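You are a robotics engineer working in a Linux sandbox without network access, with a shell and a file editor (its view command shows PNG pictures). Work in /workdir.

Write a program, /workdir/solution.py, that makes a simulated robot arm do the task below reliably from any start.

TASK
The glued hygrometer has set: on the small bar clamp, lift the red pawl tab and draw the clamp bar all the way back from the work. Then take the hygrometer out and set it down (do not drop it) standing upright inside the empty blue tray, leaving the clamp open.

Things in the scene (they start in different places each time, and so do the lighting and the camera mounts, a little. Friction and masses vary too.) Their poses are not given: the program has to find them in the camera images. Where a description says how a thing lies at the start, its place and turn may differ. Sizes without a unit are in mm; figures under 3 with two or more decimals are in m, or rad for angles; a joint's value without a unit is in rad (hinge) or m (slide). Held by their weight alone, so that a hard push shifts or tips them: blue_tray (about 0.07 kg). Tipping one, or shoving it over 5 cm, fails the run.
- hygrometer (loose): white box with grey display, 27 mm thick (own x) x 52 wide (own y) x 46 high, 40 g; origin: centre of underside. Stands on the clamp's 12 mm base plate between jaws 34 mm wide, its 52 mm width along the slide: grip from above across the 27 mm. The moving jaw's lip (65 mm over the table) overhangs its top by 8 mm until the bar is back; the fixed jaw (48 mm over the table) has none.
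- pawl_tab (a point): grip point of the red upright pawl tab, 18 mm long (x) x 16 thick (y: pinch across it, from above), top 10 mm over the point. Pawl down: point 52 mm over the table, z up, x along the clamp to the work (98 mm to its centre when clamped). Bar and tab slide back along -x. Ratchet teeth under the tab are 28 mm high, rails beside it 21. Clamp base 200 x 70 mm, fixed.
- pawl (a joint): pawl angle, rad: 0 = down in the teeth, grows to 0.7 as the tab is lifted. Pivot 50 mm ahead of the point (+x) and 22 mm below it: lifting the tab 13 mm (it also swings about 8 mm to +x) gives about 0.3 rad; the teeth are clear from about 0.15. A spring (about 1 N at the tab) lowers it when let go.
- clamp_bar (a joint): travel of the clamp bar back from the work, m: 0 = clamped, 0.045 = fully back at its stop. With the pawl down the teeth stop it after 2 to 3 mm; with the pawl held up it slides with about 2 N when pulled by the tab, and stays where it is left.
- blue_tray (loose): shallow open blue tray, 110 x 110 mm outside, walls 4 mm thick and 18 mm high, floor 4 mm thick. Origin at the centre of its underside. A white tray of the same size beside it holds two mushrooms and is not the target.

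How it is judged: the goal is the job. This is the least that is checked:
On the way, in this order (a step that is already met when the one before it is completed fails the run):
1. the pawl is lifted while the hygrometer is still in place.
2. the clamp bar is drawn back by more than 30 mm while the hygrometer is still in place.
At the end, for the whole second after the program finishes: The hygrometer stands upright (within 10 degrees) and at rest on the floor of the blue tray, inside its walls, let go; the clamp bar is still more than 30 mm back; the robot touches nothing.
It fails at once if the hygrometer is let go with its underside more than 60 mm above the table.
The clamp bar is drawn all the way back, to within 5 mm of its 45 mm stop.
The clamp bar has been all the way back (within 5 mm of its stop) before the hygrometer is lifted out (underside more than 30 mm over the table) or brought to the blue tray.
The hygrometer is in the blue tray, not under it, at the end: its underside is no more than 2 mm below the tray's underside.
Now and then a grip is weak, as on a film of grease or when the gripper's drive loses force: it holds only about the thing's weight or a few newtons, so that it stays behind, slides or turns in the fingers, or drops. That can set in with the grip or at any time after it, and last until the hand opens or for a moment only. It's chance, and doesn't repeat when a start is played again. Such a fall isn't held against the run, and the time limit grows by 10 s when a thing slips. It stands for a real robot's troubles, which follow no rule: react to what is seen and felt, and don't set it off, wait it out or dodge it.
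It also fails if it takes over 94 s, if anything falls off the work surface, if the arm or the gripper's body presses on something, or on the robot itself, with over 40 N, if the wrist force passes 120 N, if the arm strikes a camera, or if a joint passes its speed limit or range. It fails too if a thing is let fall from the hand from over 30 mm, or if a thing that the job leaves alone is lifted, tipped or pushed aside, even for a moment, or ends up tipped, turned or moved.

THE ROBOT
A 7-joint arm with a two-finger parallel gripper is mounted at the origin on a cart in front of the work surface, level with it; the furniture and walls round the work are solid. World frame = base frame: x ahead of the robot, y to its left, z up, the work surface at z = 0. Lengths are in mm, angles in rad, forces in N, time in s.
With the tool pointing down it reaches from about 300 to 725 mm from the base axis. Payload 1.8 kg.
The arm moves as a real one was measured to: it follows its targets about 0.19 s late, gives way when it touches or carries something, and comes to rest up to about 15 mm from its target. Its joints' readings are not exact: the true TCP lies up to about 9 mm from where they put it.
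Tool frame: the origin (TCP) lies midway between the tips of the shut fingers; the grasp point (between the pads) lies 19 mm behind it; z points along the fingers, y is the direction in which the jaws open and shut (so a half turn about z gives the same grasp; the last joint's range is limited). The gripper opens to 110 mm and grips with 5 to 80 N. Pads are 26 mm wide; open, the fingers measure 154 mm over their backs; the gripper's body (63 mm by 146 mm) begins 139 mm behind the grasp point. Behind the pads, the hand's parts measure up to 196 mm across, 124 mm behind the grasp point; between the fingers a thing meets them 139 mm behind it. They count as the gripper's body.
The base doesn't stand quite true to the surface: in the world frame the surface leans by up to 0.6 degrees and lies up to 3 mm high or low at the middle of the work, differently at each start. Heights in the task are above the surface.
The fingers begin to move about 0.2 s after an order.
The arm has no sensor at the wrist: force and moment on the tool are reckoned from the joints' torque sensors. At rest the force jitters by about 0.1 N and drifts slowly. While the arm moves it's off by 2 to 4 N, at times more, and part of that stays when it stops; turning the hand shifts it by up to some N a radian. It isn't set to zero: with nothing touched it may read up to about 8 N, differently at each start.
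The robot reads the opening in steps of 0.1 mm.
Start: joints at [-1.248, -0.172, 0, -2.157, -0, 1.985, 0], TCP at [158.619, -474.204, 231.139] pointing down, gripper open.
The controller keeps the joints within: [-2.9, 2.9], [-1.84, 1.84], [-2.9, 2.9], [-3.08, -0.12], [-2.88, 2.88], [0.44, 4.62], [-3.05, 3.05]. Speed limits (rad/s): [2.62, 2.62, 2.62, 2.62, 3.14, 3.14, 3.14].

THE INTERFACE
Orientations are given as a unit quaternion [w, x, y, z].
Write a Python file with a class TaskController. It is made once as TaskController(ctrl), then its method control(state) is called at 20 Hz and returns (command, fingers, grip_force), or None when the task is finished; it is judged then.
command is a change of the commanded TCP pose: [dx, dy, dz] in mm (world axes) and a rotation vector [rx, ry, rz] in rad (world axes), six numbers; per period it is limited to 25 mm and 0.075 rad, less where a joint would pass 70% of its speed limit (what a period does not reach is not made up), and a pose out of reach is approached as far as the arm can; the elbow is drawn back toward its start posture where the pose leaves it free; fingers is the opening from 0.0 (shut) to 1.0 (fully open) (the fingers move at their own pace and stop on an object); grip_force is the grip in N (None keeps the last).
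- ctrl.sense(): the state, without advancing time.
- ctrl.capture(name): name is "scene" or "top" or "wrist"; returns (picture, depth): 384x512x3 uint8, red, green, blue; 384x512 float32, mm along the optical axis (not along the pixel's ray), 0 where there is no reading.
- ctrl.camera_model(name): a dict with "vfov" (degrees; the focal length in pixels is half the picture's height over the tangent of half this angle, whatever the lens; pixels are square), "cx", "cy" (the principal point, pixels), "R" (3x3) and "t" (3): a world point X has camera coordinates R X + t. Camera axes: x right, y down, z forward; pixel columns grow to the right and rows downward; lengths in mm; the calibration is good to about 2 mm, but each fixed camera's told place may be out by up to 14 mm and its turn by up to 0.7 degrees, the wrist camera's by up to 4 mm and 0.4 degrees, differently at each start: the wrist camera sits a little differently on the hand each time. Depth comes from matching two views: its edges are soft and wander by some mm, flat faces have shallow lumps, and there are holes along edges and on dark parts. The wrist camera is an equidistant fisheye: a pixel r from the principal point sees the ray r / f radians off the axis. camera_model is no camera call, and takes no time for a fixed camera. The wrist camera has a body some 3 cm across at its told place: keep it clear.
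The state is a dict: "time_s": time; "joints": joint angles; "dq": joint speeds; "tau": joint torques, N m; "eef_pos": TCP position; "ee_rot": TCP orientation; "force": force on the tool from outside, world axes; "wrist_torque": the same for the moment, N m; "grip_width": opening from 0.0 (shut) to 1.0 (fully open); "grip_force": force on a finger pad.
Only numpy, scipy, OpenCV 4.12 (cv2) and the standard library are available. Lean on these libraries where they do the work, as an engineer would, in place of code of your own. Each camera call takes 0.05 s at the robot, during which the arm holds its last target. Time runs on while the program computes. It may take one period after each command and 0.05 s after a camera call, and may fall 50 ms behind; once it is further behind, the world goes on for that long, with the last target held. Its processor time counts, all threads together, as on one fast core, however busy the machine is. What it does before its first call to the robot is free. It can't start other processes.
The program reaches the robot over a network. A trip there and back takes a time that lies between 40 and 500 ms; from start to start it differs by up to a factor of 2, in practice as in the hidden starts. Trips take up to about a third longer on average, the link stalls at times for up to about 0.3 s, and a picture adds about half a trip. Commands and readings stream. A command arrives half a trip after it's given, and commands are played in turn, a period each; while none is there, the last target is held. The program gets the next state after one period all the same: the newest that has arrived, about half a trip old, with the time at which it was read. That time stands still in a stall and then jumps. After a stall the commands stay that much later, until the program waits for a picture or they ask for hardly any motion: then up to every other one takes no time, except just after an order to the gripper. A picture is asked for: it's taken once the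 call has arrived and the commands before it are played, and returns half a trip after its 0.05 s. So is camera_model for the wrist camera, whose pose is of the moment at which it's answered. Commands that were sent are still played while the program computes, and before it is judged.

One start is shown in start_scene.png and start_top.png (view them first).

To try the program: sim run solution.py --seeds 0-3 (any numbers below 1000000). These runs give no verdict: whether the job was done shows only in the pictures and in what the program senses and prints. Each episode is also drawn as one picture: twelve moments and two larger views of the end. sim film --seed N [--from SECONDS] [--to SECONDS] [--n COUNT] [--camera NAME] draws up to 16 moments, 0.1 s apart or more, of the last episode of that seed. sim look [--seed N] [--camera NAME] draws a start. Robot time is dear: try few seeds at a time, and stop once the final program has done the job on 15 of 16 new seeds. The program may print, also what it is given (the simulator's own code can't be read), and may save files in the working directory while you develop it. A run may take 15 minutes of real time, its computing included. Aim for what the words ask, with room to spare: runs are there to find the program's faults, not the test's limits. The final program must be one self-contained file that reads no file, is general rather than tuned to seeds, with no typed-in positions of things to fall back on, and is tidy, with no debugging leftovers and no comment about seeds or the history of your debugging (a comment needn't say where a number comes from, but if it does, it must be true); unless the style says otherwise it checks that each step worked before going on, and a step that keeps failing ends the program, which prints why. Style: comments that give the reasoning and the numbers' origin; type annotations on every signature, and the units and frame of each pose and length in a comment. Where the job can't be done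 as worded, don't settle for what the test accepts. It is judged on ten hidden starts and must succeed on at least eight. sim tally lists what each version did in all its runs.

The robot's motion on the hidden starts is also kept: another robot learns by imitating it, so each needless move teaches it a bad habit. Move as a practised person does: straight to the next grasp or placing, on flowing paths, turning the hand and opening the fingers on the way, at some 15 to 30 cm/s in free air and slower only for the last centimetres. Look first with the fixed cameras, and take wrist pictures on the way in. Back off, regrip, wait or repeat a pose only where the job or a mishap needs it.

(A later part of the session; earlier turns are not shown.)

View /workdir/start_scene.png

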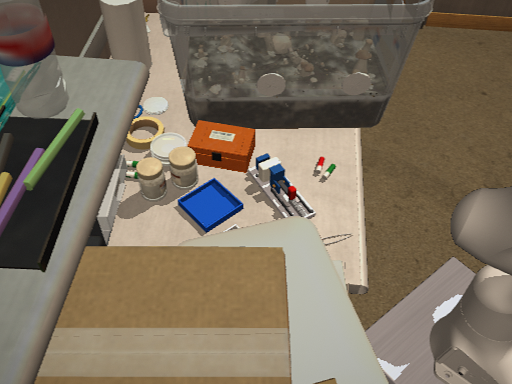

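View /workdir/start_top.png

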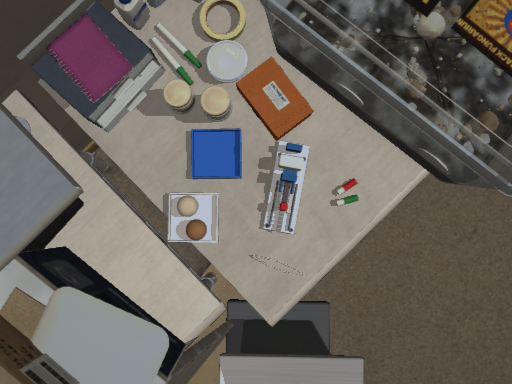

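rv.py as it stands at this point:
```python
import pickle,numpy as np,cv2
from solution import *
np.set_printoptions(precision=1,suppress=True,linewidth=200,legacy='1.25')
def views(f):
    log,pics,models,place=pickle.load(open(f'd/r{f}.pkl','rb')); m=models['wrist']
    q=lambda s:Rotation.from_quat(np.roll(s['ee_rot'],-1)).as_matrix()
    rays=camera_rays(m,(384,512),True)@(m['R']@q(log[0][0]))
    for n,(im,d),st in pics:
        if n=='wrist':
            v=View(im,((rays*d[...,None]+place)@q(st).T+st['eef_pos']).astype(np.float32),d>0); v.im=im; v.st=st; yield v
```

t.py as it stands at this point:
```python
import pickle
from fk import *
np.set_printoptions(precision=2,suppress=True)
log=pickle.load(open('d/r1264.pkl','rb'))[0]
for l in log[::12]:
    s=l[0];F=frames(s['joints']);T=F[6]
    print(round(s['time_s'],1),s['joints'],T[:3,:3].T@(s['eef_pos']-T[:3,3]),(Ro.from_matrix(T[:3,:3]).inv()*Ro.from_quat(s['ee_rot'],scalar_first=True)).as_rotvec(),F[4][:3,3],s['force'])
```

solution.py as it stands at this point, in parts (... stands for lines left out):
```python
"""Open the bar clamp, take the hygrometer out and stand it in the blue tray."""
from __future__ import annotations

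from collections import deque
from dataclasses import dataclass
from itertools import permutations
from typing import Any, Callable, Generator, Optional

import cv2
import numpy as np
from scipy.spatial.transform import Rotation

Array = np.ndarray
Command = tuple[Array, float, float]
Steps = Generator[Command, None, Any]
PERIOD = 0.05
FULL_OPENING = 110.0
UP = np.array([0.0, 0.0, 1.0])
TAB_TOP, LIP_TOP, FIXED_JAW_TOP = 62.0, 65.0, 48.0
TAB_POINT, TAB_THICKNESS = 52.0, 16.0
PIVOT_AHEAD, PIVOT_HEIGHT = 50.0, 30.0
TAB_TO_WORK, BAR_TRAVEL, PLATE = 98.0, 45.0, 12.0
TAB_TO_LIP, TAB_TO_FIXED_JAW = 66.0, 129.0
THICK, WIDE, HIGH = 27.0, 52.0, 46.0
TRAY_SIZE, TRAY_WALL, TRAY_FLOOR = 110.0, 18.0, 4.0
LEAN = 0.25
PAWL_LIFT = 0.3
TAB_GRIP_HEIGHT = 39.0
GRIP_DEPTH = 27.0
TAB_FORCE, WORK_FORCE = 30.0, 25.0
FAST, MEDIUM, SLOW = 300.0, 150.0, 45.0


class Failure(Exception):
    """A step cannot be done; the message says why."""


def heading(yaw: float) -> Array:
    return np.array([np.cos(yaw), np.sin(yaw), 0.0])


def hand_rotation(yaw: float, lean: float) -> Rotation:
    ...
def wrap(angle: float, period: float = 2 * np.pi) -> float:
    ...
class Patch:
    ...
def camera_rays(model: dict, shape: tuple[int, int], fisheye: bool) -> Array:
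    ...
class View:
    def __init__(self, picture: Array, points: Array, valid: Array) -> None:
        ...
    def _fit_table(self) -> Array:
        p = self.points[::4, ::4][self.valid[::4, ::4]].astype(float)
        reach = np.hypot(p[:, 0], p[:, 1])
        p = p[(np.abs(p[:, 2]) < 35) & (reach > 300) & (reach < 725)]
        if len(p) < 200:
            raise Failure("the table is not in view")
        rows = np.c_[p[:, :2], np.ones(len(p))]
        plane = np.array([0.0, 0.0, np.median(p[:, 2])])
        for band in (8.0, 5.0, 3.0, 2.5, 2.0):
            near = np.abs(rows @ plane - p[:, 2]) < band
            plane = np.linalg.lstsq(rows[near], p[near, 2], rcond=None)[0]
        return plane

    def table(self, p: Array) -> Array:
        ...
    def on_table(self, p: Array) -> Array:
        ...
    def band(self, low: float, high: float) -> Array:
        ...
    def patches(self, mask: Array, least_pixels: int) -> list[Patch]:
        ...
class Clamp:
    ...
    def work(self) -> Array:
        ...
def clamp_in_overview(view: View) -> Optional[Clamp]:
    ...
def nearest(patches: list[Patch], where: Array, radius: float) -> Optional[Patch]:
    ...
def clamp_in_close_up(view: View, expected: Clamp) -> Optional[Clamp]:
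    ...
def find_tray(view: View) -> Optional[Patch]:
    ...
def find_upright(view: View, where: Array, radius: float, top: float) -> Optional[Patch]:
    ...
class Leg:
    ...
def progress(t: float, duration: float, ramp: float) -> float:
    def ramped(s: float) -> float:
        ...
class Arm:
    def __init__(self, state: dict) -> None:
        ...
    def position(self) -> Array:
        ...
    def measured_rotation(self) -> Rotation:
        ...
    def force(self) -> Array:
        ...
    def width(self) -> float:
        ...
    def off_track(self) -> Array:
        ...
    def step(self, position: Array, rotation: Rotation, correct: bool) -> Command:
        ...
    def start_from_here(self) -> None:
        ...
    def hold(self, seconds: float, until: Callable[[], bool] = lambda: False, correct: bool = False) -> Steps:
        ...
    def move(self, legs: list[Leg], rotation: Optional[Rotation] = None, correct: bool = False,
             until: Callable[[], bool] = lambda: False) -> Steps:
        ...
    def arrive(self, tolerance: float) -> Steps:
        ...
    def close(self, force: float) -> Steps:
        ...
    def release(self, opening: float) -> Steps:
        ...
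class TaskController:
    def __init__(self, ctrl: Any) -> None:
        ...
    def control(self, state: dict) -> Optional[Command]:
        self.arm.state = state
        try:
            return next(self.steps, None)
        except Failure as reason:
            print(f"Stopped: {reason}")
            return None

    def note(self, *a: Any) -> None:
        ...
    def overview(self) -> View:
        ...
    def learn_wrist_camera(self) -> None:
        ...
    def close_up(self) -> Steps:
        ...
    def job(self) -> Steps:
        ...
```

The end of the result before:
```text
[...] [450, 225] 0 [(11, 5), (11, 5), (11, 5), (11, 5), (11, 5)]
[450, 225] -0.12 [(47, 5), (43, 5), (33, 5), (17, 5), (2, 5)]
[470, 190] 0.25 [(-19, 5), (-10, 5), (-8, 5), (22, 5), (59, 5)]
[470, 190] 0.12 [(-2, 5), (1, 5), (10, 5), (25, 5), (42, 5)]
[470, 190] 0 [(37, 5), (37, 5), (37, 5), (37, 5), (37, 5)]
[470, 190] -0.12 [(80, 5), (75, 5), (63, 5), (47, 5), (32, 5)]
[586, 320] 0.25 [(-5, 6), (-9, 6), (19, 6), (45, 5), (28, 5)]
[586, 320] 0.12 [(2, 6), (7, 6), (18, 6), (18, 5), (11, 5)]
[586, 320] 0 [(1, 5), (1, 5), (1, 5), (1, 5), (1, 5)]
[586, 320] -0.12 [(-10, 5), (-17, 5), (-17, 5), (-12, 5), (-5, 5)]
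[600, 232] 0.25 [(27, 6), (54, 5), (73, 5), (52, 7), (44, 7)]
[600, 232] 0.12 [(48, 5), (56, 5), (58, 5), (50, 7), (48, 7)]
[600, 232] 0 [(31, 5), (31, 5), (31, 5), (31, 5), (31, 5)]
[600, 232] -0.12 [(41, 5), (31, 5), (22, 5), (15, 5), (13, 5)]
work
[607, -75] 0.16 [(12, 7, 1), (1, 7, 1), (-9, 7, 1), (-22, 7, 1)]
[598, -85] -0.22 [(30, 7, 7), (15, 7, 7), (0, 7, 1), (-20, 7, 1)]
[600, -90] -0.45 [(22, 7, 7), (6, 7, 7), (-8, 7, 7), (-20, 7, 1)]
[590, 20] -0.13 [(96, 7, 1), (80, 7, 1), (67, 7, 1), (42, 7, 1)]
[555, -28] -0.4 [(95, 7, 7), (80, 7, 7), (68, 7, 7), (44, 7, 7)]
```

```bash
cd /workdir; for s in $(seq 10 33); do sim look --seed $s --camera top; done | tail -3; ls pics | head -40
```

```text
picture: /workdir/pics/look_22.png
picture: /workdir/pics/look_23.png
picture: /workdir/pics/look_24.png
film_10_0.png
film_10_1.png
film_13_2.png
film_13_3.png
film_13_4.png
film_8_0.png
film_8_1.png
look_1.png
look_10.png
look_11.png
look_12.png
look_13.png
look_14.png
look_15.png
look_16.png
look_17.png
look_18.png
look_19.png
look_2.png
look_20.png
look_21.png
look_22.png
look_23.png
look_24.png
look_3.png
look_4.png
look_5.png
look_6.png
look_7.png
look_8.png
look_9.png
```

```bash
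cd /workdir; python3 - <<'E'
import cv2,numpy as np
r=[]
for i in range(1,25):
    im=cv2.imread(f'pics/look_{i}.png'); im=cv2.resize(im,(512,384),interpolation=cv2.INTER_AREA)[50:290,120:390].copy()
    cv2.putText(im,str(i+9),(2,235),0,.5,(0,255,255)); r.append(im)
cv2.imwrite('a.png',np.vstack([np.hstack(r[i:i+6]) for i in range(0,24,6)]))
E
```

View /workdir/a.png

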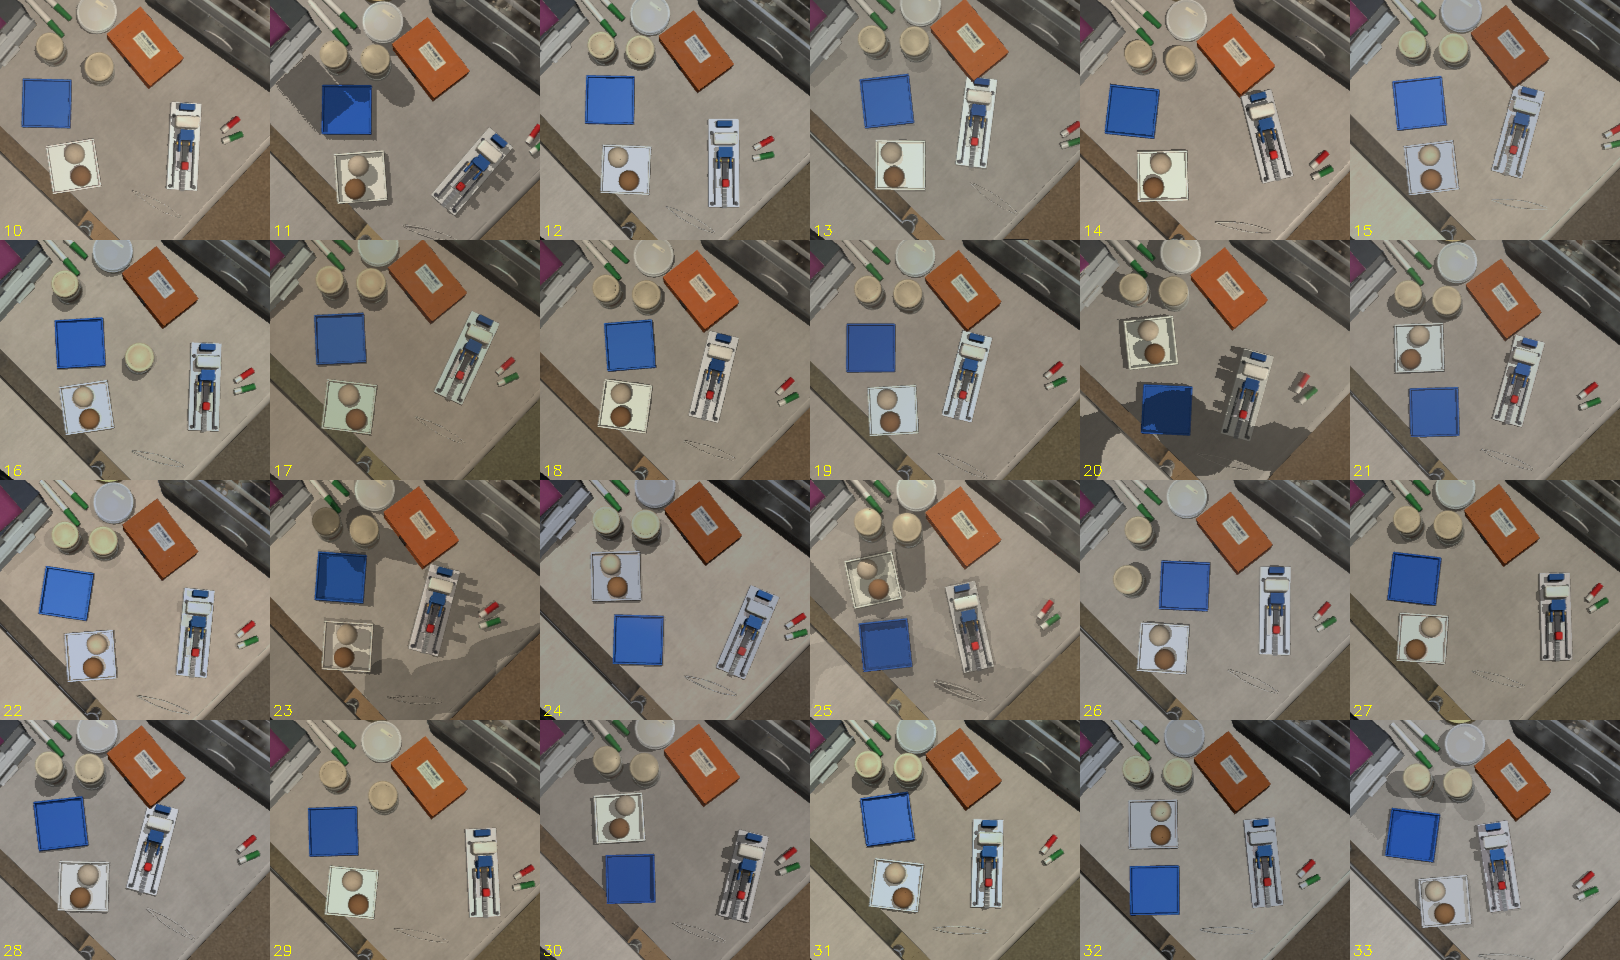

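```bash
cd /workdir; cp solution.py old1.py; cat > solution.py <<'E'
"""Open the bar clamp, take the hygrometer out and stand it in the blue tray.

The top camera gives the layout and the obstacles. The wrist camera then measures each
thing from just above it, which cancels the errors of the top camera and of the joint
readings. Every step is checked, by feel or in the next picture, and redone if it failed.

Units: mm, rad, N, s. Positions and rotations are in the world (base) frame unless a
comment names another frame. A "height" is measured from the table plane seen in a picture.
"""
from __future__ import annotations

from collections import deque
from dataclasses import dataclass
from itertools import permutations
from typing import Any, Callable, Generator, Optional

import cv2
import numpy as np
from scipy.spatial import cKDTree
from scipy.spatial.transform import Rotation

Array = np.ndarray
Command = tuple[Array, float, float]  # TCP step (mm, rad; world axes), opening (0..1), grip (N)
Steps = Generator[Command, None, Any]  # an action: yields one command per control period

PERIOD = 0.05  # s
FULL_OPENING = 110.0  # mm
PICTURE_SHAPE = (384, 512)  # pixels
UP = np.array([0.0, 0.0, 1.0])

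# From the task description, mm; tops and heights are over the table.
TAB_TOP, LIP_TOP, FIXED_JAW_TOP, PLATE_TOP = 62.0, 65.0, 48.0, 12.0
TAB_THICKNESS, TAB_TO_WORK, BAR_TRAVEL = 16.0, 98.0, 45.0
PIVOT_AHEAD, PIVOT_HEIGHT = 50.0, 30.0
THICK, WIDE, HIGH = 27.0, 52.0, 46.0  # the hygrometer
TRAY_SIZE, TRAY_WALL, TRAY_FLOOR = 110.0, 18.0, 4.0
# Measured with the wrist camera: mm along the shut clamp, between the centres of the tops.
TAB_TO_LIP, TAB_TO_FIXED_JAW = 66.0, 129.0

# The hand leans back about its grip axis (rad). That keeps the wrist off the tall bin behind
# the clamp, and following the pawl's swing then brings the hand just upright.
LEAN = 0.34
PAWL_LIFT = 0.34  # rad: over twice the 0.15 that clears the teeth, because the arm gives way
TAB_GRIP_HEIGHT = 39.0  # mm: pads cover the tab, the tips stay clear of the 28 mm teeth
# The arm is soft: it trails the sliding bar by some 12 mm. Aiming this far (mm) past the stop
# seats the bar there with under 10 N.
OVERDRAW = 28.0
OPEN_ENOUGH = 42.0  # mm of travel seen: 40 is asked for, and the picture is good to about 1
GRIP_DEPTH = 25.0  # mm of fingertip below the hygrometer's top: pads above its centre of mass
LOWEST_TIPS = 26.0  # mm over the table: the leaning tips clear tray walls and clamp rails
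PRESS = 7.0  # mm aimed below the tray floor, so that the soft arm really sets the thing down
TAB_FORCE, WORK_FORCE = 30.0, 25.0  # N
FAST, BRISK, MEDIUM, SLOW = 300.0, 240.0, 150.0, 55.0  # mm/s
TURN_RATE = 1.2  # rad/s at the peak; the interface allows 1.5
ATTEMPTS = 4


class Failure(Exception):
    """A step cannot be done; the message says why."""


def heading(yaw: float) -> Array:
    """Level unit vector at `yaw` (rad) from world x."""
    return np.array([np.cos(yaw), np.sin(yaw), 0.0])


def bearing(vector: Array) -> float:
    """Yaw (rad) of a world vector."""
    return float(np.arctan2(vector[1], vector[0]))


def wrap(angle: float, period: float) -> float:
    """The equivalent angle (rad) nearest to zero."""
    return (angle + period / 2) % period - period / 2


def hand_rotation(yaw: float, lean: float = LEAN) -> Rotation:
    """Tool to world: fingers down, camera side towards `yaw`, wrist leaning away from it."""
    return Rotation.from_euler("ZYX", [yaw, -lean, np.pi])


def level_distance(a: Array, b: Array) -> Array:
    """Distance (mm) between world points, seen from above."""
    return np.linalg.norm(a[..., :2] - b[..., :2], axis=-1)


# ---------------------------------------------------------------- seeing

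@dataclass
class Patch:
    """A roughly rectangular piece of surface."""
    centre: Array  # mm, world
    size: Array  # long and short side, mm
    yaw: float  # of the long side, rad, world
    normal: Array  # unit vector, world, pointing up
    roughness: float  # rms distance from its plane, mm

    @staticmethod
    def fit(points: Array) -> Patch:
        """Fit to world points (mm); the outer 2% on each side are taken for strays."""
        mean = points.mean(axis=0, dtype=float)
        spread, axes = np.linalg.eigh(np.cov(points.T))
        plane = axes[:, [2, 1]].T
        flat = (points - mean) @ plane.T
        if spread[2] < 2 * spread[1]:  # nearly square: the principal axes say little
            turn = np.radians(cv2.minAreaRect(flat.astype(np.float32))[2])
            plane = np.array([heading(turn)[:2], heading(turn + np.pi / 2)[:2]]) @ plane
            flat = (points - mean) @ plane.T
        low, high = np.percentile(flat, [2, 98], axis=0)
        size = (high - low) / 0.96
        return Patch(mean + (low + high) / 2 @ plane, np.sort(size)[::-1], bearing(plane[np.argmax(size)]),
                     axes[:, 0] * np.copysign(1.0, axes[2, 0]), float(np.sqrt(max(spread[0], 0.0))))


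def camera_rays(model: dict, fisheye: bool) -> Array:
    """Each pixel's ray in the camera frame, scaled to depth 1 along the optical axis."""
    focal = PICTURE_SHAPE[0] / 2 / np.tan(np.radians(model["vfov"]) / 2)
    v, u = np.indices(PICTURE_SHAPE)
    x, y = (u - model["cx"]) / focal, (v - model["cy"]) / focal
    angle = np.maximum(np.hypot(x, y), 1e-9)
    scale = np.tan(angle) / angle if fisheye else 1.0
    return np.dstack([x * scale, y * scale, np.ones(PICTURE_SHAPE)])


class View:
    """One picture: a world point (mm), a height over the table (mm) and a colour per pixel."""

    def __init__(self, picture: Array, points: Array, valid: Array) -> None:
        self.points, self.valid = points.astype(np.float32), valid
        self.plane = self.fit_table()
        self.height = self.points[..., 2] - self.table_z(self.points)
        hue, saturation, value = cv2.split(cv2.cvtColor(picture, cv2.COLOR_RGB2HSV))
        # Hue and saturation outlast shadows and tinted light; value only rules out black.
        self.red = ((hue < 6) | (hue > 172)) & (saturation > 140) & (value > 25)
        self.blue = (hue > 98) & (hue < 122) & (saturation > 115) & (value > 20)
        self.pale = saturation < 100

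    def fit_table(self) -> Array:
        """The plane z = a x + b y + c (mm, world) of the table within the arm's reach."""
        p = self.points[::4, ::4][self.valid[::4, ::4]].astype(float)
        reach = np.hypot(p[:, 0], p[:, 1])
        p = p[(np.abs(p[:, 2]) < 35) & (reach > 300) & (reach < 725)]
        if len(p) < 200:
            raise Failure("the table is not in view")
        rows = np.c_[p[:, :2], np.ones(len(p))]
        plane = np.array([0.0, 0.0, np.median(p[:, 2])])
        for band in (8.0, 5.0, 3.0, 2.5, 2.0):  # mm: narrowing sheds the things on the table
            near = np.abs(rows @ plane - p[:, 2]) < band
            plane = np.linalg.lstsq(rows[near], p[near, 2], rcond=None)[0]
        return plane

    def table_z(self, points: Array) -> Array:
        """World z (mm) of the table under world points."""
        return points[..., 0] * self.plane[0] + points[..., 1] * self.plane[1] + self.plane[2]

    def foot(self, point: Array) -> Array:
        """The point of the table (mm, world) under a world point."""
        return np.array([point[0], point[1], self.table_z(point)])

    def band(self, low: float, high: float) -> Array:
        """Pixels between two heights (mm)."""
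        return self.valid & (self.height > low) & (self.height < high)

    def patches(self, mask: Array, least_pixels: int) -> list[Patch]:
        """The connected regions of a pixel mask."""
        _, labels = cv2.connectedComponents(mask.astype(np.uint8))
        labels, points = labels[mask], self.points[mask]
        return [Patch.fit(points[labels == label]) for label in np.flatnonzero(np.bincount(labels) >= least_pixels)]

    def facing_up(self) -> Array:
        """Pixels whose surface is within about 45 degrees of level."""
        weight = self.valid.astype(np.float32)  # so that holes in the depth are blurred over
        smooth = (cv2.GaussianBlur(self.points * weight[..., None], (7, 7), 1.2)
                  / (cv2.GaussianBlur(weight, (7, 7), 1.2)[..., None] + 1e-6))
        normal = np.cross(cv2.Sobel(smooth, -1, 1, 0), cv2.Sobel(smooth, -1, 0, 1))
        return normal[..., 2] ** 2 > normal[..., 0] ** 2 + normal[..., 1] ** 2


def nearest(patches: list[Patch], where: Array, radius: float) -> Optional[Patch]:
    """The patch nearest to a world point, if one is within `radius` (mm) seen from above."""
    near = [p for p in patches if level_distance(p.centre, where) < radius]
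    return min(near, key=lambda p: float(level_distance(p.centre, where)), default=None)


@dataclass
class Clamp:
    fixed_jaw: Array  # mm, world: the table under the fixed jaw
    tab: Array  # mm, world: the table under the pawl tab
    travel: float  # mm that the bar is back

    @property
    def yaw(self) -> float:
        """Direction (rad, world) from the tab to the work."""
        return bearing(self.fixed_jaw - self.tab)

    @property
    def work(self) -> Array:
        """The table (mm, world) under the place where the work is clamped."""
        return self.fixed_jaw - (TAB_TO_FIXED_JAW - TAB_TO_WORK) * heading(self.yaw)


def clamp_in_overview(view: View) -> Optional[Clamp]:
    """The red tab and two blue jaws that best line up as the shut clamp."""
    raised = view.band(25, 85)  # leaves out the red marker and the blue tray
    jaws = [p for p in view.patches(view.blue & raised, 25) if p.size[0] < 80]
    best, least = None, 30.0  # mm of misfit
    for tab in view.patches(view.red & raised, 15):
        for lip, fixed in permutations(jaws, 2):
            axis = heading(bearing(fixed.centre - tab.centre))
            misfit = (level_distance(fixed.centre, tab.centre + TAB_TO_FIXED_JAW * axis)
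                      + level_distance(lip.centre, tab.centre + TAB_TO_LIP * axis))
            if misfit < least:
                best, least = Clamp(view.foot(fixed.centre), view.foot(tab.centre), 0.0), misfit
    return best


def clamp_in_close_up(view: View, expected: Clamp) -> Optional[Clamp]:
    """Measure the clamp by the tops of its parts, each picked out by its known height."""
    tops = view.patches(view.blue & view.band(FIXED_JAW_TOP - 4, FIXED_JAW_TOP + 4), 60)
    fixed = nearest([p for p in tops if 24 < p.size[0] < 42 and 7 < p.size[1] < 18], expected.fixed_jaw, 45)
    if fixed is None:
        return None
    shut_span = TAB_TO_FIXED_JAW - TAB_TO_LIP
    lip = nearest(view.patches(view.blue & view.band(LIP_TOP - 4, LIP_TOP + 6), 200),
                  fixed.centre - (shut_span + BAR_TRAVEL / 2) * heading(expected.yaw), 40)
    if lip is None:
        return None
    tab = lip.centre - TAB_TO_LIP * heading(bearing(fixed.centre - lip.centre))
    seen = nearest(view.patches(view.red & view.band(TAB_TOP - 5, TAB_TOP + 8), 120), tab, 12)
    return Clamp(view.foot(fixed.centre), view.foot(tab if seen is None else seen.centre),
                 float(level_distance(fixed.centre, lip.centre)) - shut_span)


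def tray_in_overview(view: View) -> Optional[Array]:
    """The table (mm, world) under the middle of the low blue square."""
    trays = [p for p in view.patches(view.blue & view.band(-10, TRAY_WALL + 12), 800)
             if np.all(np.abs(p.size - TRAY_SIZE) < 20)]
    return view.foot(trays[0].centre) if trays else None


def tray_in_close_up(view: View, expected: Array) -> Array:
    """As above, from the outline of whatever the hand leaves visible; else stay with `expected`."""
    points = view.points[view.blue & view.band(0, TRAY_WALL + 4)]
    points = points[level_distance(points, expected) < TRAY_SIZE]
    if len(points) > 500:
        centre, size, _ = cv2.minAreaRect(np.ascontiguousarray(points[:, :2]))
        if np.all(np.abs(np.array(size) - TRAY_SIZE) < 9):
            return view.foot(np.array(centre))
    return view.foot(expected)


def hygrometer_face(view: View, where: Array, radius: float) -> Optional[tuple[Patch, tuple[float, float]]]:
    """The hygrometer's upper face near a world point, and that face's true sides (mm)."""
    sides = np.array([(WIDE, THICK), (HIGH, THICK), (WIDE, HIGH)])
    seen = sides - 6.0  # soft depth edges take about 3 mm off each side
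    mask = view.pale & view.band(22, 220) & view.facing_up() & (level_distance(view.points, where) < radius + WIDE)
    flat = [p for p in view.patches(mask, 250) if p.roughness < 1.3  # not a mushroom
            and np.abs(seen - p.size).max(axis=1).min() < 6]
    face = nearest(flat, where, radius)
    if face is None:
        return None
    return face, tuple(sides[np.linalg.norm(seen - face.size, axis=1).argmin()])


# ---------------------------------------------------------------- keeping clear

# The arm's links in modified Denavit-Hartenberg form (a mm, d mm, alpha rad). These are the
# Franka arm's; with the TCP 348.3 mm along the last axis they reproduce the reported pose.
LINKS = ((0, 333, 0), (0, 0, -np.pi / 2), (0, 316, np.pi / 2), (82.5, 0, np.pi / 2),
         (-82.5, 384, -np.pi / 2), (0, 0, np.pi / 2), (88, 0, np.pi / 2))
TOOL_LENGTH = 348.3
# Rough covering spheres (x, y, z, radius; mm) in the frames of links 5, 6 and 7: the forearm
# with its sideways bulge, the wrist, and the flange, gripper body and camera.
SPHERES = {
    4: np.array([(0, 0, -220, 60), (0, 55, -170, 48), (0, 80, -110, 35), (0, 85, -55, 40), (0, 75, 0, 55),
                 (0, 30, 0, 55)], float),
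    5: np.array([(0, 0, 0, 55), (88, 30, 0, 50), (88, -20, 0, 50)], float),
    6: np.array([(0, 0, 70, 48), (45, 45, 82, 27), (0, 0, 130, 42), (0, 45, 165, 35), (0, -45, 165, 35),
                 (70, -18, 127, 22)], float),
}
# One finger, likewise: mm behind the tip, mm outside the pad, radius.
FINGER = np.array([(8, 0, 10), (35, 6, 13), (65, 13, 16), (100, 22, 21), (143, 18, 25)], float)


def link_frames(joints: Array) -> Array:
    """The seven link frames as 4x4 link-to-world transforms (mm)."""
    frames = [np.eye(4)]
    for (a, d, alpha), angle in zip(LINKS, joints):
        ca, sa, c, s = np.cos(alpha), np.sin(alpha), np.cos(angle), np.sin(angle)
        frames.append(frames[-1] @ np.array([[c, -s, 0, a], [s * ca, c * ca, -sa, -sa * d],
                                             [s * sa, c * sa, ca, ca * d], [0, 0, 0, 1]]))
    return np.array(frames[1:])


def posture(position: Array, rotation: Rotation) -> Optional[Array]:
    """Link frames for a TCP pose (mm, world), joint 3 at its start value; None if out of reach."""
    free = [0, 1, 3, 4, 5, 6]
    twist = wrap(bearing(position) - bearing(rotation.apply([1, 0, 0])), 2 * np.pi)
    joints = np.array([bearing(position), 0.2, 0.0, -2.2, 0.0, 2.5, twist])
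    for _ in range(15):  # Newton's method
        frames = link_frames(joints)
        axes, origins = frames[:, :3, 2], frames[:, :3, 3]
        tcp = origins[6] + TOOL_LENGTH * axes[6]
        error = np.r_[position - tcp, (rotation * Rotation.from_matrix(frames[6, :3, :3]).inv()).as_rotvec()]
        if np.linalg.norm(error[:3]) < 2 and np.linalg.norm(error[3:]) < 0.01:
            return frames if abs(joints[6]) < 2.8 else None  # the last joint ends at 3.05
        jacobian = np.c_[np.cross(axes, tcp - origins), axes][free].T
        joints[free] += np.clip(np.linalg.lstsq(jacobian, error, rcond=None)[0], -0.5, 0.5)
    return None


class Surroundings:
    """What stands on and around the table, as world points (mm)."""

    def __init__(self, overview: View, shift: Array, clamp: Clamp) -> None:
        """`shift` (mm) moves the overview onto the wrist camera's measurements; `clamp` is open."""
        points = overview.points[overview.band(28, 700)][::2] + shift
        points = points[np.hypot(points[:, 0], points[:, 1]) > 230]  # not the robot's own base
        # The clamp has changed since the overview: put its tall parts where they are now.
        axis = heading(clamp.yaw)
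        side = np.cross(UP, axis)
        local = points - clamp.work
        own = (np.abs(local @ side) < 42) & (local @ axis > -170) & (local @ axis < 48) & (local[:, 2] < 85)
        tops = ((clamp.fixed_jaw + FIXED_JAW_TOP * UP, 5, 17), (clamp.tab + TAB_TOP * UP, 9, 8),
                (clamp.tab + TAB_TO_LIP * axis + LIP_TOP * UP, 12, 17))  # centre, half length, half width
        parts = [centre + i * length * axis + j * width * side
                 for centre, length, width in tops for i in (-1, 1) for j in (-1, 0, 1)]
        self.points = np.vstack([points[~own], parts])
        self.tree = cKDTree(self.points)

    def clearance(self, position: Array, rotation: Rotation, opening: float) -> float:
        """Least gap (mm) around the robot at a TCP pose (mm, world) and finger opening (mm)."""
        frames = posture(position, rotation)
        if frames is None:
            return -np.inf
        fingers = np.array([(0, sign * (opening / 2 + out), TOOL_LENGTH - back, radius)
                            for back, out, radius in FINGER for sign in (-1, 1)])
        gaps = []
        for link, spheres in (*SPHERES.items(), (6, fingers)):
            centres = spheres[:, :3] @ frames[link, :3, :3].T + frames[link, :3, 3]
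            gaps.append(np.min(self.tree.query(centres, distance_upper_bound=120)[0] - spheres[:, 3]))
        return float(min(gaps))

    def best_yaw(self, yaws: Array, now: float, positions: list[Array], opening: float) -> float:
        """The hand yaw (rad) with most room at all TCP positions (mm, world), turning no more than helps."""
        # 35 mm of room is plenty; a radian of turning from `now` has to gain 6 mm.
        rooms = np.array([min(35.0, *(self.clearance(p, hand_rotation(yaw), opening) for p in positions))
                          for yaw in yaws])
        best = np.argmax(rooms - 6 * np.abs(yaws - now))
        if rooms[best] < -5:  # the spheres are a little larger than the robot
            raise Failure("no hand posture keeps clear of the surroundings")
        return float(yaws[best])

    def carry_path(self, start: Array, goal: Array) -> tuple[Array, float]:
        """Sideways bow (mm, world) of a short, low carry between two places, and the load's underside z (mm)."""
        share = np.linspace(0, 1, 13)[:, None]
        side = np.cross(UP, heading(bearing(goal - start)))
        low = self.points[(self.points[:, 2] < goal[2] + 160)  # furniture is not for flying over
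                          & (level_distance(self.points, (start + goal) / 2) < level_distance(start, goal) / 2 + 120)]
        options = []
        for bow in (0.0, 35.0, -35.0, 70.0, -70.0):
            path = start + share * (goal - start) + 4 * share * (1 - share) * bow * side
            distance = cKDTree(path[:, :2]).query(low[:, :2])[0]
            # Load and fingers fill a cone, 50 mm in radius at the bottom; pass 18 mm over things.
            needed = low[:, 2] + 18 - 2.5 * np.maximum(distance - 50, 0)
            z = float(needed.max(initial=goal[2] + 50))
            options.append((z + 0.4 * abs(bow), bow, z))
        _, bow, z = min(options)
        return bow * side, z


# ---------------------------------------------------------------- moving

@dataclass
class Leg:
    """One stroke of a move; strokes that overlap in time blend into a flowing path."""
    to: Array  # TCP, mm, world
    speed: float  # mm/s
    overlap: float = 0.0  # s by which it starts before the previous stroke ends
    bow: Array | float = 0.0  # mm, world: offset from the straight line at half way


def progress(t: float, duration: float, ramp: float) -> float:
    """Share of a stroke done at time `t`: steady speed between two cosine ramps (all in s)."""
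    def ramped(s: float) -> float:
        s = max(s, 0.0)
        return s - ramp / 2 if s > ramp else s / 2 - ramp / (2 * np.pi) * np.sin(np.pi * s / ramp)
    return (ramped(t) - ramped(t - duration + ramp)) / (duration - ramp)


def never() -> bool:
    return False


class Arm:
    """Turns wanted TCP poses into the interface's steps."""

    def __init__(self, state: dict) -> None:
        self.state = state
        self.wanted = self.position  # mm, world: where the TCP should be
        self.trim = np.zeros(3)  # mm, world: added to that to overcome joint friction
        self.commanded = self.position  # mm, world: the sum of all steps sent
        self.rotation = self.measured_rotation  # commanded, tool to world
        # The wanted path of the last 0.7 s, which covers the arm's lag and a network trip.
        self.trail: deque[Array] = deque([self.wanted] * 2, maxlen=14)
        self.opening, self.grip = FULL_OPENING, TAB_FORCE  # mm, N

    @property
    def position(self) -> Array:
        """Measured TCP, mm, world."""
        return np.array(self.state["eef_pos"], float)

    @property
    def measured_rotation(self) -> Rotation:
        """Tool to world."""
        return Rotation.from_quat(np.roll(self.state["ee_rot"], -1))

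    @property
    def yaw(self) -> float:
        """Commanded direction of the hand's camera side, rad, world."""
        return bearing(self.rotation.apply([1, 0, 0]))

    @property
    def force(self) -> Array:
        """N, world axes, with an unknown offset: only its changes mean anything."""
        return np.array(self.state["force"], float)

    @property
    def width(self) -> float:
        """Measured finger opening, mm."""
        return self.state["grip_width"] * FULL_OPENING

    def off_track(self) -> Array:
        """From the TCP to the recent wanted path (mm, world): the error that delay cannot explain."""
        trail = np.array(self.trail)
        starts, spans = trail[:-1], np.diff(trail, axis=0)
        share = np.sum((self.position - starts) * spans, axis=1) / (np.sum(spans * spans, axis=1) + 1e-9)
        errors = starts + np.clip(share, 0, 1)[:, None] * spans - self.position
        return errors[np.argmin(np.linalg.norm(errors, axis=1))]

    def step(self, position: Array, rotation: Rotation, precise: bool = False) -> Command:
        """The command for a wanted TCP pose (mm, world); `precise` also works off the path error."""
        if precise:  # a gain of 1.4 /s is stable with the loop's delay of some 0.5 s
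            self.trim = np.clip(self.trim + 1.4 * PERIOD * np.clip(self.off_track(), -8, 8), -15, 15)
        self.wanted = position
        self.trail.append(position)
        shift, turn = position + self.trim - self.commanded, (rotation * self.rotation.inv()).as_rotvec()
        self.commanded, self.rotation = self.commanded + shift, rotation
        return np.r_[shift, turn], self.opening / FULL_OPENING, self.grip

    def start_from_here(self) -> None:
        """Take the place where the arm came to rest as wanted, without moving it."""
        self.wanted = self.position
        self.trim = self.commanded - self.wanted
        self.trail.extend([self.wanted] * self.trail.maxlen)

    def hold(self, seconds: float, until: Callable[[], bool] = never, precise: bool = False) -> Steps:
        """Stay for at most `seconds`; returns whether `until` came true."""
        for _ in range(round(seconds / PERIOD)):
            if until():
                return True
            yield self.step(self.wanted, self.rotation, precise)
        return until()

    def follow(self, pose_at: Callable[[float], tuple[Array, Rotation]], duration: float,
               precise: bool = False, abort: Callable[[], bool] = never) -> Steps:
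        """Follow TCP poses (mm, world) given over time (s); returns False if `abort` braked it."""
        t, rate, braking = 0.0, 1.0, False
        while t < duration and rate > 0.1:
            braking = braking or abort()
            rate -= 0.2 * braking
            t += rate * PERIOD
            yield self.step(*pose_at(min(t, duration)), precise)
        return not braking

    def move(self, legs: list[Leg], rotation: Optional[Rotation] = None, turn_after: float = 0.0,
             precise: bool = False, abort: Callable[[], bool] = never) -> Steps:
        """Move along `legs`, turning to `rotation` from `turn_after` s on; returns False if aborted."""
        start, first_rotation, first_trim = self.wanted, self.rotation, self.trim
        turn = np.zeros(3) if rotation is None else (rotation * first_rotation.inv()).as_rotvec()
        strokes, corner, end = [], start, 0.0
        for leg in legs:
            length = float(np.linalg.norm(leg.to - corner) + np.linalg.norm(leg.bow))
            ramp = 0.25 + 0.3 * min(leg.speed, 2 * length) / FAST  # s: about 1 m/s^2 at most
            begin, duration = max(end - leg.overlap, 0.0), max(length / leg.speed, ramp) + ramp
            strokes.append((leg.to - corner, leg.bow, begin, duration, ramp))
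            corner, end = leg.to, max(end, begin + duration)
        turning = end - turn_after
        stretch = max(1.0, np.linalg.norm(turn) / (0.75 * turning * TURN_RATE))

        def pose_at(time: float) -> tuple[Array, Rotation]:
            t, position = time / stretch, start
            for shift, bow, begin, duration, ramp in strokes:
                share = progress(t - begin, duration, ramp)
                position = position + share * shift + 4 * share * (1 - share) * bow
            if not precise:  # friction will act another way at the far end
                self.trim = first_trim * (1 - progress(t, end, end / 2))
            share = progress(t - turn_after, turning, turning / 4)
            return position, Rotation.from_rotvec(share * turn) * first_rotation

        return (yield from self.follow(pose_at, end * stretch, precise, abort))

    def grasp(self, grip: Array, yaw: float, thickness: float, force: float) -> Steps:
        """Come down on a TCP position (mm, world) and pinch; returns whether `thickness` mm are held."""
        self.opening = thickness + 26.0  # 13 mm of room on each side
        before = self.force
        above = grip + 32 * UP - 5 * heading(yaw)
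        legs = [Leg(above, MEDIUM), Leg(grip, SLOW, overlap=0.45)]
        rotation = hand_rotation(yaw)
        if (rotation * self.rotation.inv()).magnitude() > 0.25 or level_distance(above, self.wanted) > 55:
            yield from self.move([Leg(np.r_[above[:2], self.wanted[2]], BRISK)], rotation)  # line up first
            before = self.force
        if not (yield from self.move(legs, rotation, precise=True, abort=lambda: self.force[2] - before[2] > 10)):
            return False
        # Readings are late and the fingers start late: on track and 10 mm short is as good as there.
        if not (yield from self.hold(2.0, lambda: np.linalg.norm(self.off_track()) < 3
                                     and np.linalg.norm(grip - self.position) < 10, precise=True)):
            return False
        self.opening, self.grip = 0.0, force
        yield from self.hold(1.6, lambda: self.width < thickness + 2 and self.state["grip_force"] > 0.5
                             or self.width < thickness - 6)
        return abs(self.width - thickness) < 6

    def release(self, opening: float, ease: Array) -> Steps:
        """Open to `opening` mm while taking back `ease` (mm, world) of pressure, so the arm won't spring."""
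        self.opening = opening
        start = self.wanted
        yield from self.follow(lambda t: (start + ease * progress(t, 0.3, 0.15), self.rotation), 0.3)


# ---------------------------------------------------------------- the job

class TaskController:
    def __init__(self, ctrl: Any) -> None:
        self.ctrl = ctrl
        self.arm = Arm(ctrl.sense())
        # The wrist camera's rays and place (mm) in the tool frame, read while the arm stands still.
        model, hand = ctrl.camera_model("wrist"), self.arm.measured_rotation.as_matrix()
        self.wrist_rays = (camera_rays(model, fisheye=True) @ (model["R"] @ hand)).astype(np.float32)
        self.wrist_place = (-model["t"] @ model["R"] - self.arm.position) @ hand
        self.steps = self.job()

    def control(self, state: dict) -> Optional[Command]:
        self.arm.state = state
        try:
            return next(self.steps, None)
        except Failure as reason:
            print(f"Stopped: {reason}")
            return None

    def overview(self) -> View:
        picture, depth = self.ctrl.capture("top")
        model = self.ctrl.camera_model("top")
        points = (camera_rays(model, fisheye=False) * depth[..., None] - model["t"]) @ model["R"]
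        return View(picture, points, depth > 0)

    def close_up(self, calibrate: bool = False) -> Steps:
        """Take a wrist picture as the arm comes to rest; returns its View."""
        arm = self.arm
        yield from arm.hold(0.1)
        picture, depth = self.ctrl.capture("wrist")
        arm.state = self.ctrl.sense()
        arm.start_from_here()
        from_camera = self.wrist_rays * depth[..., None]  # mm, tool axes
        if calibrate:
            self.centre_wrist_camera(from_camera[depth > 0] + self.wrist_place)
        hand = arm.measured_rotation.as_matrix()
        origin = arm.position + hand @ self.wrist_place
        return View(picture, from_camera @ hand.T.astype(np.float32) + origin.astype(np.float32), depth > 0)

    def centre_wrist_camera(self, points: Array) -> None:
        """Remove the mount's sideways error: the open pads (mm, tool frame) lie evenly about y = 0."""
        x, y, z = points.T
        pads = (np.abs(x) < 7) & (z > -80) & (z < -25) & (np.abs(np.abs(y) - self.arm.width / 2) < 7)
        left, right = y[pads & (y < 0)], y[pads & (y > 0)]
        if min(len(left), len(right)) > 50:
            self.wrist_place[1] -= (np.median(left) + np.median(right)) / 2

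    def look_at_clamp(self, expected: Clamp, calibrate: bool = False) -> Steps:
        """Returns a close-up and the clamp measured in it."""
        for _ in range(ATTEMPTS):
            view = yield from self.close_up(calibrate)
            clamp = clamp_in_close_up(view, expected)
            if clamp is not None:
                return view, clamp
            yield from self.arm.move([Leg(self.arm.wanted + 10 * UP - 15 * heading(expected.yaw), MEDIUM)])
        raise Failure("the wrist camera does not find the clamp's jaws")

    def rise_to(self, position: Array, rotation: Rotation) -> Steps:
        """Draw the open fingers up off a thing and carry on to a TCP pose (mm, world)."""
        up = Leg(np.r_[self.arm.wanted[:2], max(position[2], self.arm.wanted[2])], MEDIUM)
        yield from self.arm.move([up, Leg(position, BRISK, overlap=0.45)], rotation, turn_after=0.15)

    def draw_bar(self, clamp: Clamp) -> Steps:
        """Pinch the tab, lift the pawl, pull the bar to its stop, let go; returns whether it felt right."""
        arm, axis = self.arm, heading(clamp.yaw)
        # The leaning pads' middle lies behind their tips.
        grip = clamp.tab + TAB_GRIP_HEIGHT * UP + 3 * axis
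        done, ease = False, np.zeros(3)
        if (yield from arm.grasp(grip, clamp.yaw, TAB_THICKNESS, TAB_FORCE)):
            pivot = clamp.tab + PIVOT_AHEAD * axis + PIVOT_HEIGHT * UP
            first_rotation, before = arm.rotation, arm.force
            remaining = BAR_TRAVEL - clamp.travel
            lift_time, pull_from, pull_time = 0.9, 0.7, 0.6 + remaining / 70  # s

            def pose_at(t: float) -> tuple[Array, Rotation]:
                """The hand swings with the pawl about its pivot, so the tab is not twisted in the pads."""
                swing = Rotation.from_rotvec(np.cross(UP, axis) * PAWL_LIFT * progress(t, lift_time, 0.4))
                back = (remaining + OVERDRAW) * progress(t - pull_from, pull_time, 0.3)
                return pivot + swing.apply(grip - pivot) - back * axis, swing * first_rotation

            def trouble() -> bool:
                """The tab has left the fingers, or the teeth still hold the bar."""
                return arm.width < TAB_THICKNESS / 2 or np.linalg.norm(arm.force - before) > 22

            if (yield from arm.follow(pose_at, pull_from + pull_time, abort=trouble)):
                # The swing carries the fingertips some 4 mm forward.
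                drawn = yield from arm.hold(1.0, lambda: (grip - arm.position) @ axis > remaining - 7)
                done = drawn and not trouble()
                ease = 0.6 * OVERDRAW * axis * done
        yield from arm.release(WIDE + 26.0, ease)
        return done

    def open_clamp(self, clamp: Clamp) -> Steps:
        """Draw the bar until a picture shows it at its stop; returns that picture and the clamp."""
        for _ in range(ATTEMPTS):
            done = yield from self.draw_bar(clamp)
            # Look from above whatever is to be gripped next, 30 mm over the jaw's lip.
            over = (clamp.work if done else clamp.tab) + (LIP_TOP + 30) * UP - 20 * heading(clamp.yaw)
            yield from self.rise_to(over, hand_rotation(clamp.yaw))
            view, clamp = yield from self.look_at_clamp(clamp)
            if clamp.travel > OPEN_ENOUGH:
                return view, clamp
            print(f"The bar is only {clamp.travel:.0f} mm back.")
        raise Failure("the clamp bar does not come back to its stop")

    def pick(self, view: View, top: Patch, clamp: Clamp, around: Surroundings) -> Steps:
        """Grip the standing hygrometer; returns its underside's centre (mm, world), or None if missed."""
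        arm = self.arm
        middle = top.centre - GRIP_DEPTH * top.normal
        middle[2] = max(middle[2], view.table_z(middle) + LOWEST_TIPS)
        if level_distance(top.centre, clamp.work) < 20:
            # Only across the slide have the fingers room, whichever way the hygrometer faces.
            yaw = clamp.yaw + wrap(top.yaw - clamp.yaw, np.pi / 2)
        else:
            yaws = arm.yaw + wrap(top.yaw - arm.yaw, np.pi / 2) + np.pi / 2 * np.arange(-1, 2)
            yaw = around.best_yaw(yaws, arm.yaw, [middle, middle + 40 * UP], WIDE + 26.0)
        thickness = THICK if abs(wrap(top.yaw - yaw, np.pi)) < np.pi / 4 else WIDE
        if (yield from arm.grasp(middle + 4 * heading(yaw), yaw, thickness, WORK_FORCE)):
            return top.centre - HIGH * top.normal
        yield from arm.release(thickness + 26.0, np.zeros(3))
        return None

    def carry(self, underside: Array, tray: Array, around: Surroundings) -> Steps:
        """Carry the load from `underside` to over `tray` (mm, world); returns where it fell, if it did."""
        arm = self.arm
        held, offset = arm.width, arm.wanted - underside
        bow, z = around.carry_path(underside, tray)
        over, down = np.r_[tray[:2], z + offset[2]], tray + (TRAY_FLOOR + offset[2]) * UP
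        # The furniture beside the trays leaves the forearm room only for some directions of lean.
        yaw = around.best_yaw(arm.yaw + np.arange(-2, 9) * 0.25, arm.yaw, [over, down], held + 20)
        last_held = [arm.position]

        def lost() -> bool:
            if arm.width > held - 6:
                last_held[0] = arm.position
            return arm.width <= held - 6

        legs = [Leg(np.r_[arm.wanted[:2], over[2]], MEDIUM), Leg(over, BRISK, overlap=0.25, bow=bow)]
        clear_time = (z - underside[2]) / MEDIUM + 0.15  # s until it is out from between the jaws
        if (yield from arm.move(legs, hand_rotation(yaw), turn_after=clear_time, abort=lost)):
            return None
        return last_held[0]

    def set_down(self, view: View, tray: Array) -> Steps:
        """Stand the held hygrometer in the middle of `tray` (mm, world) and let go."""
        arm = self.arm
        held = arm.width
        seen = hygrometer_face(view, arm.position, 30)
        if seen is None:  # trust the grip: an earlier touch will still be felt
            underside, upright = arm.position - (HIGH - GRIP_DEPTH) * UP, Rotation.identity()
        else:  # it may have slid, or turned about the grip axis
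            underside = seen[0].centre - HIGH * seen[0].normal
            grip_axis = arm.rotation.apply([0, 1, 0])
            tilt = float(np.arcsin(np.cross(seen[0].normal, UP) @ grip_axis))
            upright = Rotation.from_rotvec(grip_axis * (tilt if abs(tilt) > 0.06 else 0.0))
        down = tray + TRAY_FLOOR * UP + upright.apply(arm.position - underside)
        before = arm.force

        def pressing() -> bool:
            return arm.force[2] - before[2] > 5

        yield from arm.move([Leg(down + 18 * UP, MEDIUM), Leg(down - PRESS * UP, SLOW, overlap=0.35)],
                            upright * arm.rotation, precise=True, abort=pressing)
        if not (yield from arm.hold(1.5, lambda: pressing() or arm.position[2] < down[2] + 2.5)):
            raise Failure("the arm is held up above the tray floor")
        yield from arm.release(held + 20, 0.6 * PRESS * UP)

    def find_hygrometer(self, view: View, where: Array, around: Surroundings) -> Steps:
        """Returns a close-up and the top of the standing hygrometer, last known near `where` (mm, world)."""
        arm = self.arm
        for attempt in range(ATTEMPTS):
            seen = hygrometer_face(view, where, 150)
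            if seen is not None and seen[1] == (WIDE, THICK):
                return view, seen[0]
            if seen is not None:
                raise Failure("the hygrometer has fallen over, and I cannot stand it up")
            # The fingers may hide it: look again from a little higher and further back.
            arm.opening = FULL_OPENING
            yield from arm.move([Leg(arm.wanted + 12 * UP - 25 * heading(arm.yaw), MEDIUM)])
            view = yield from self.close_up()
        raise Failure("the hygrometer is not to be seen")

    def job(self) -> Steps:
        arm = self.arm
        overview = self.overview()
        rough, rough_tray = clamp_in_overview(overview), tray_in_overview(overview)
        if rough is None or rough_tray is None:
            raise Failure("the top camera does not find the clamp and the blue tray")

        # Stop 50 mm over the tab, which covers the top camera's and the joints' errors.
        over = np.r_[rough.tab[:2], TAB_TOP + 50] - 24 * heading(rough.yaw)
        yield from arm.move([Leg(over, FAST)], hand_rotation(rough.yaw))
        view, clamp = yield from self.look_at_clamp(rough, calibrate=True)
        shift = (clamp.fixed_jaw + clamp.tab - rough.fixed_jaw - rough.tab) / 2  # top camera's error, mm
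        view, clamp = yield from self.open_clamp(clamp)

        around = Surroundings(overview, shift, clamp)
        tray, where = rough_tray + shift, clamp.work
        for attempt in range(ATTEMPTS + 1):
            view, top = yield from self.find_hygrometer(view, where, around)
            in_tray = level_distance(top.centre, tray) < 25  # then any turn of it is inside the walls
            standing = top.normal[2] > np.cos(0.12) and top.centre[2] - view.table_z(top.centre) < TRAY_FLOOR + HIGH + 4
            if in_tray and standing:
                print("Done: the clamp is open and the hygrometer stands in the blue tray.")
                return
            if attempt == ATTEMPTS:
                break
            where = top.centre
            underside = yield from self.pick(view, top, clamp, around)
            rotation = arm.rotation
            if underside is not None:
                held = arm.width
                fell_at = yield from self.carry(underside, tray, around)
                if fell_at is None:
                    view = yield from self.close_up()
                    where = tray = tray_in_close_up(view, tray)
                    if arm.width > held - 6:
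                        yield from self.set_down(view, tray)
                    rotation = arm.rotation
                else:
                    print("The hygrometer slipped out of the fingers.")
                    where, rotation = fell_at, arm.measured_rotation
                    arm.opening = WIDE + 26.0
            over = view.foot(where) + (LIP_TOP + 30) * UP - 20 * heading(arm.yaw)
            yield from self.rise_to(over, hand_rotation(arm.yaw))
            view = yield from self.close_up()
        raise Failure("the hygrometer does not get into the tray")
E
cat > t.py <<'E'
from rv import *
import time
for f in (1156,1157,1262,1264):
    for v in views(f):
        t=time.time(); r=hygrometer_face(v,v.st['eef_pos'],150); t=time.time()-t
        print(f,round(t,3),r and (r[0].centre,r[0].size,round(r[0].yaw,3),r[0].normal*57,round(r[0].roughness,2),r[1], round(r[0].centre[2]-v.table_z(r[0].centre),1)), tray_in_close_up(v,v.st['eef_pos'])-v.st['eef_pos'])
E
python3 t.py
cat > t2.py <<'E'
import pickle,glob,time
from solution import *
np.set_printoptions(precision=1,suppress=True,linewidth=200,legacy='1.25')
for f in sorted(glob.glob('d/g*.pkl')):
    (im,d),m=pickle.load(open(f,'rb'))['top']
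    v=View(im,(camera_rays(m,False)*d[...,None]-m['t'])@m['R'],d>0); tr=tray_in_overview(v); c=clamp_in_overview(v)
    c.tab=c.tab-45*heading(c.yaw); t=time.time()
    S=Surroundings(v,np.array([0,0,-tr[2]]),c); tr[2]=0; t1=time.time()
    b,z=S.carry_path(c.work+12*UP,tr); t2=time.time()
    ys=c.yaw+np.arange(-2,9)*.25
    y=S.best_yaw(ys,c.yaw,[tr+(z+21)*UP,tr+25*UP],70); t3=time.time()
    print(c.work,round(c.yaw,2),tr,b,round(z),round(y,2),np.array([t1-t,t2-t1,t3-t2])*1000,[round(min(99,S.clearance(c.work+h*UP,hand_rotation(c.yaw),78))) for h in (60,100)])
    for h in (z+21,25): print('   ',np.array([S.clearance(tr+h*UP,hand_rotation(y),70) for y in ys]))
E
python3 t2.py
```

```text
[544.4 -39.9  13. ] -0.46 [466.1 216.2   0. ] [33.5 10.2 -0. ] 79 1.29 [13.6  3.5 22.5] [31, 60]
    [11.7  2.7  0.   1.2  6.8 10.8 15.4 34.3 61.9 92.2 88.3]
    [-47.8 -53.  -36.6  -9.1  10.    5.2 -37.1  -5.7  29.   60.3  58.5]
[573.   76.9  -0.9] 0.27 [587.2 319.1   0. ] [-0.  0.  0.] 65 0.52 [11.1  4.6 18.9] [31, 60]
    [-20.3   7.9  36.   54.2  62.5  50.6  47.7  50.5  53.7  51.4  45.8]
    [-7.3 20.6 24.8 39.6 59.6 51.9 43.4 36.7 33.3 37.6 34. ]
[555.6 -31.6   8.7] -0.43 [468.5 192.7   0. ] [32.6 12.7 -0. ] 75 1.07 [12.6  3.  19. ] [31, 60]
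    [  5.5   4.2   3.4   9.5  15.2  19.4  30.4  55.1 106.2  99.9  95.1]
    [-37.2 -32.3 -11.2  13.5  28.    7.6 -15.   20.   52.7  77.   70.6]
[605.5 -82.9   0.5] 0.15 [454.9 198.8   0. ] [-0. -0.  0.] 67 1.15 [12.8  4.5 19.7] [31, 42]
    [-7.2 -0.3  4.1  6.2 20.3 46.9 87.9 84.6 83.4 84.6 88.2]
    [-12.1  11.1  22.1 -12.7 -16.5  22.2  53.9  61.6  56.8  55.5  58.4]
[580.1 -77.3 -12.5] -0.22 [597.8 234.9   0. ] [-0.  0.  0.] 81 -0.22 [12.3  5.2 18.8] [31, 60]
    [-9.1 13.2 42.8 73.9 69.4 63.1 58.7 56.7 51.6 47.  45.9]
    [25.7 41.1 46.4 50.  55.2 54.  43.5 33.6 26.6 23.6 20.4]
[593.4  22.4 -10.9] -0.13 [456.3 224.2   0. ] [-0. -0.  0.] 73 1.12 [12.5  3.5 18.7] [31, 56]
    [-3.9 -7.7 -4.9 -0.1  2.5 10.8 35.8 86.5 81.4 78.4 77.1]
    [-53.3 -35.9  -9.4   6.6  -8.9 -37.3   1.3  34.7  58.3  52.4  46.8]
Traceback (most recent call last):
  File "/workdir/t.py", line 4, in <module>
    for v in views(f):
             ~~~~~^^^
  File "/workdir/rv.py", line 7, in views
    rays=camera_rays(m,(384,512),True)@(m['R']@q(log[0][0]))
         ~~~~~~~~~~~^^^^^^^^^^^^^^^^^^
TypeError: camera_rays() takes 2 positional arguments but 3 were given
```

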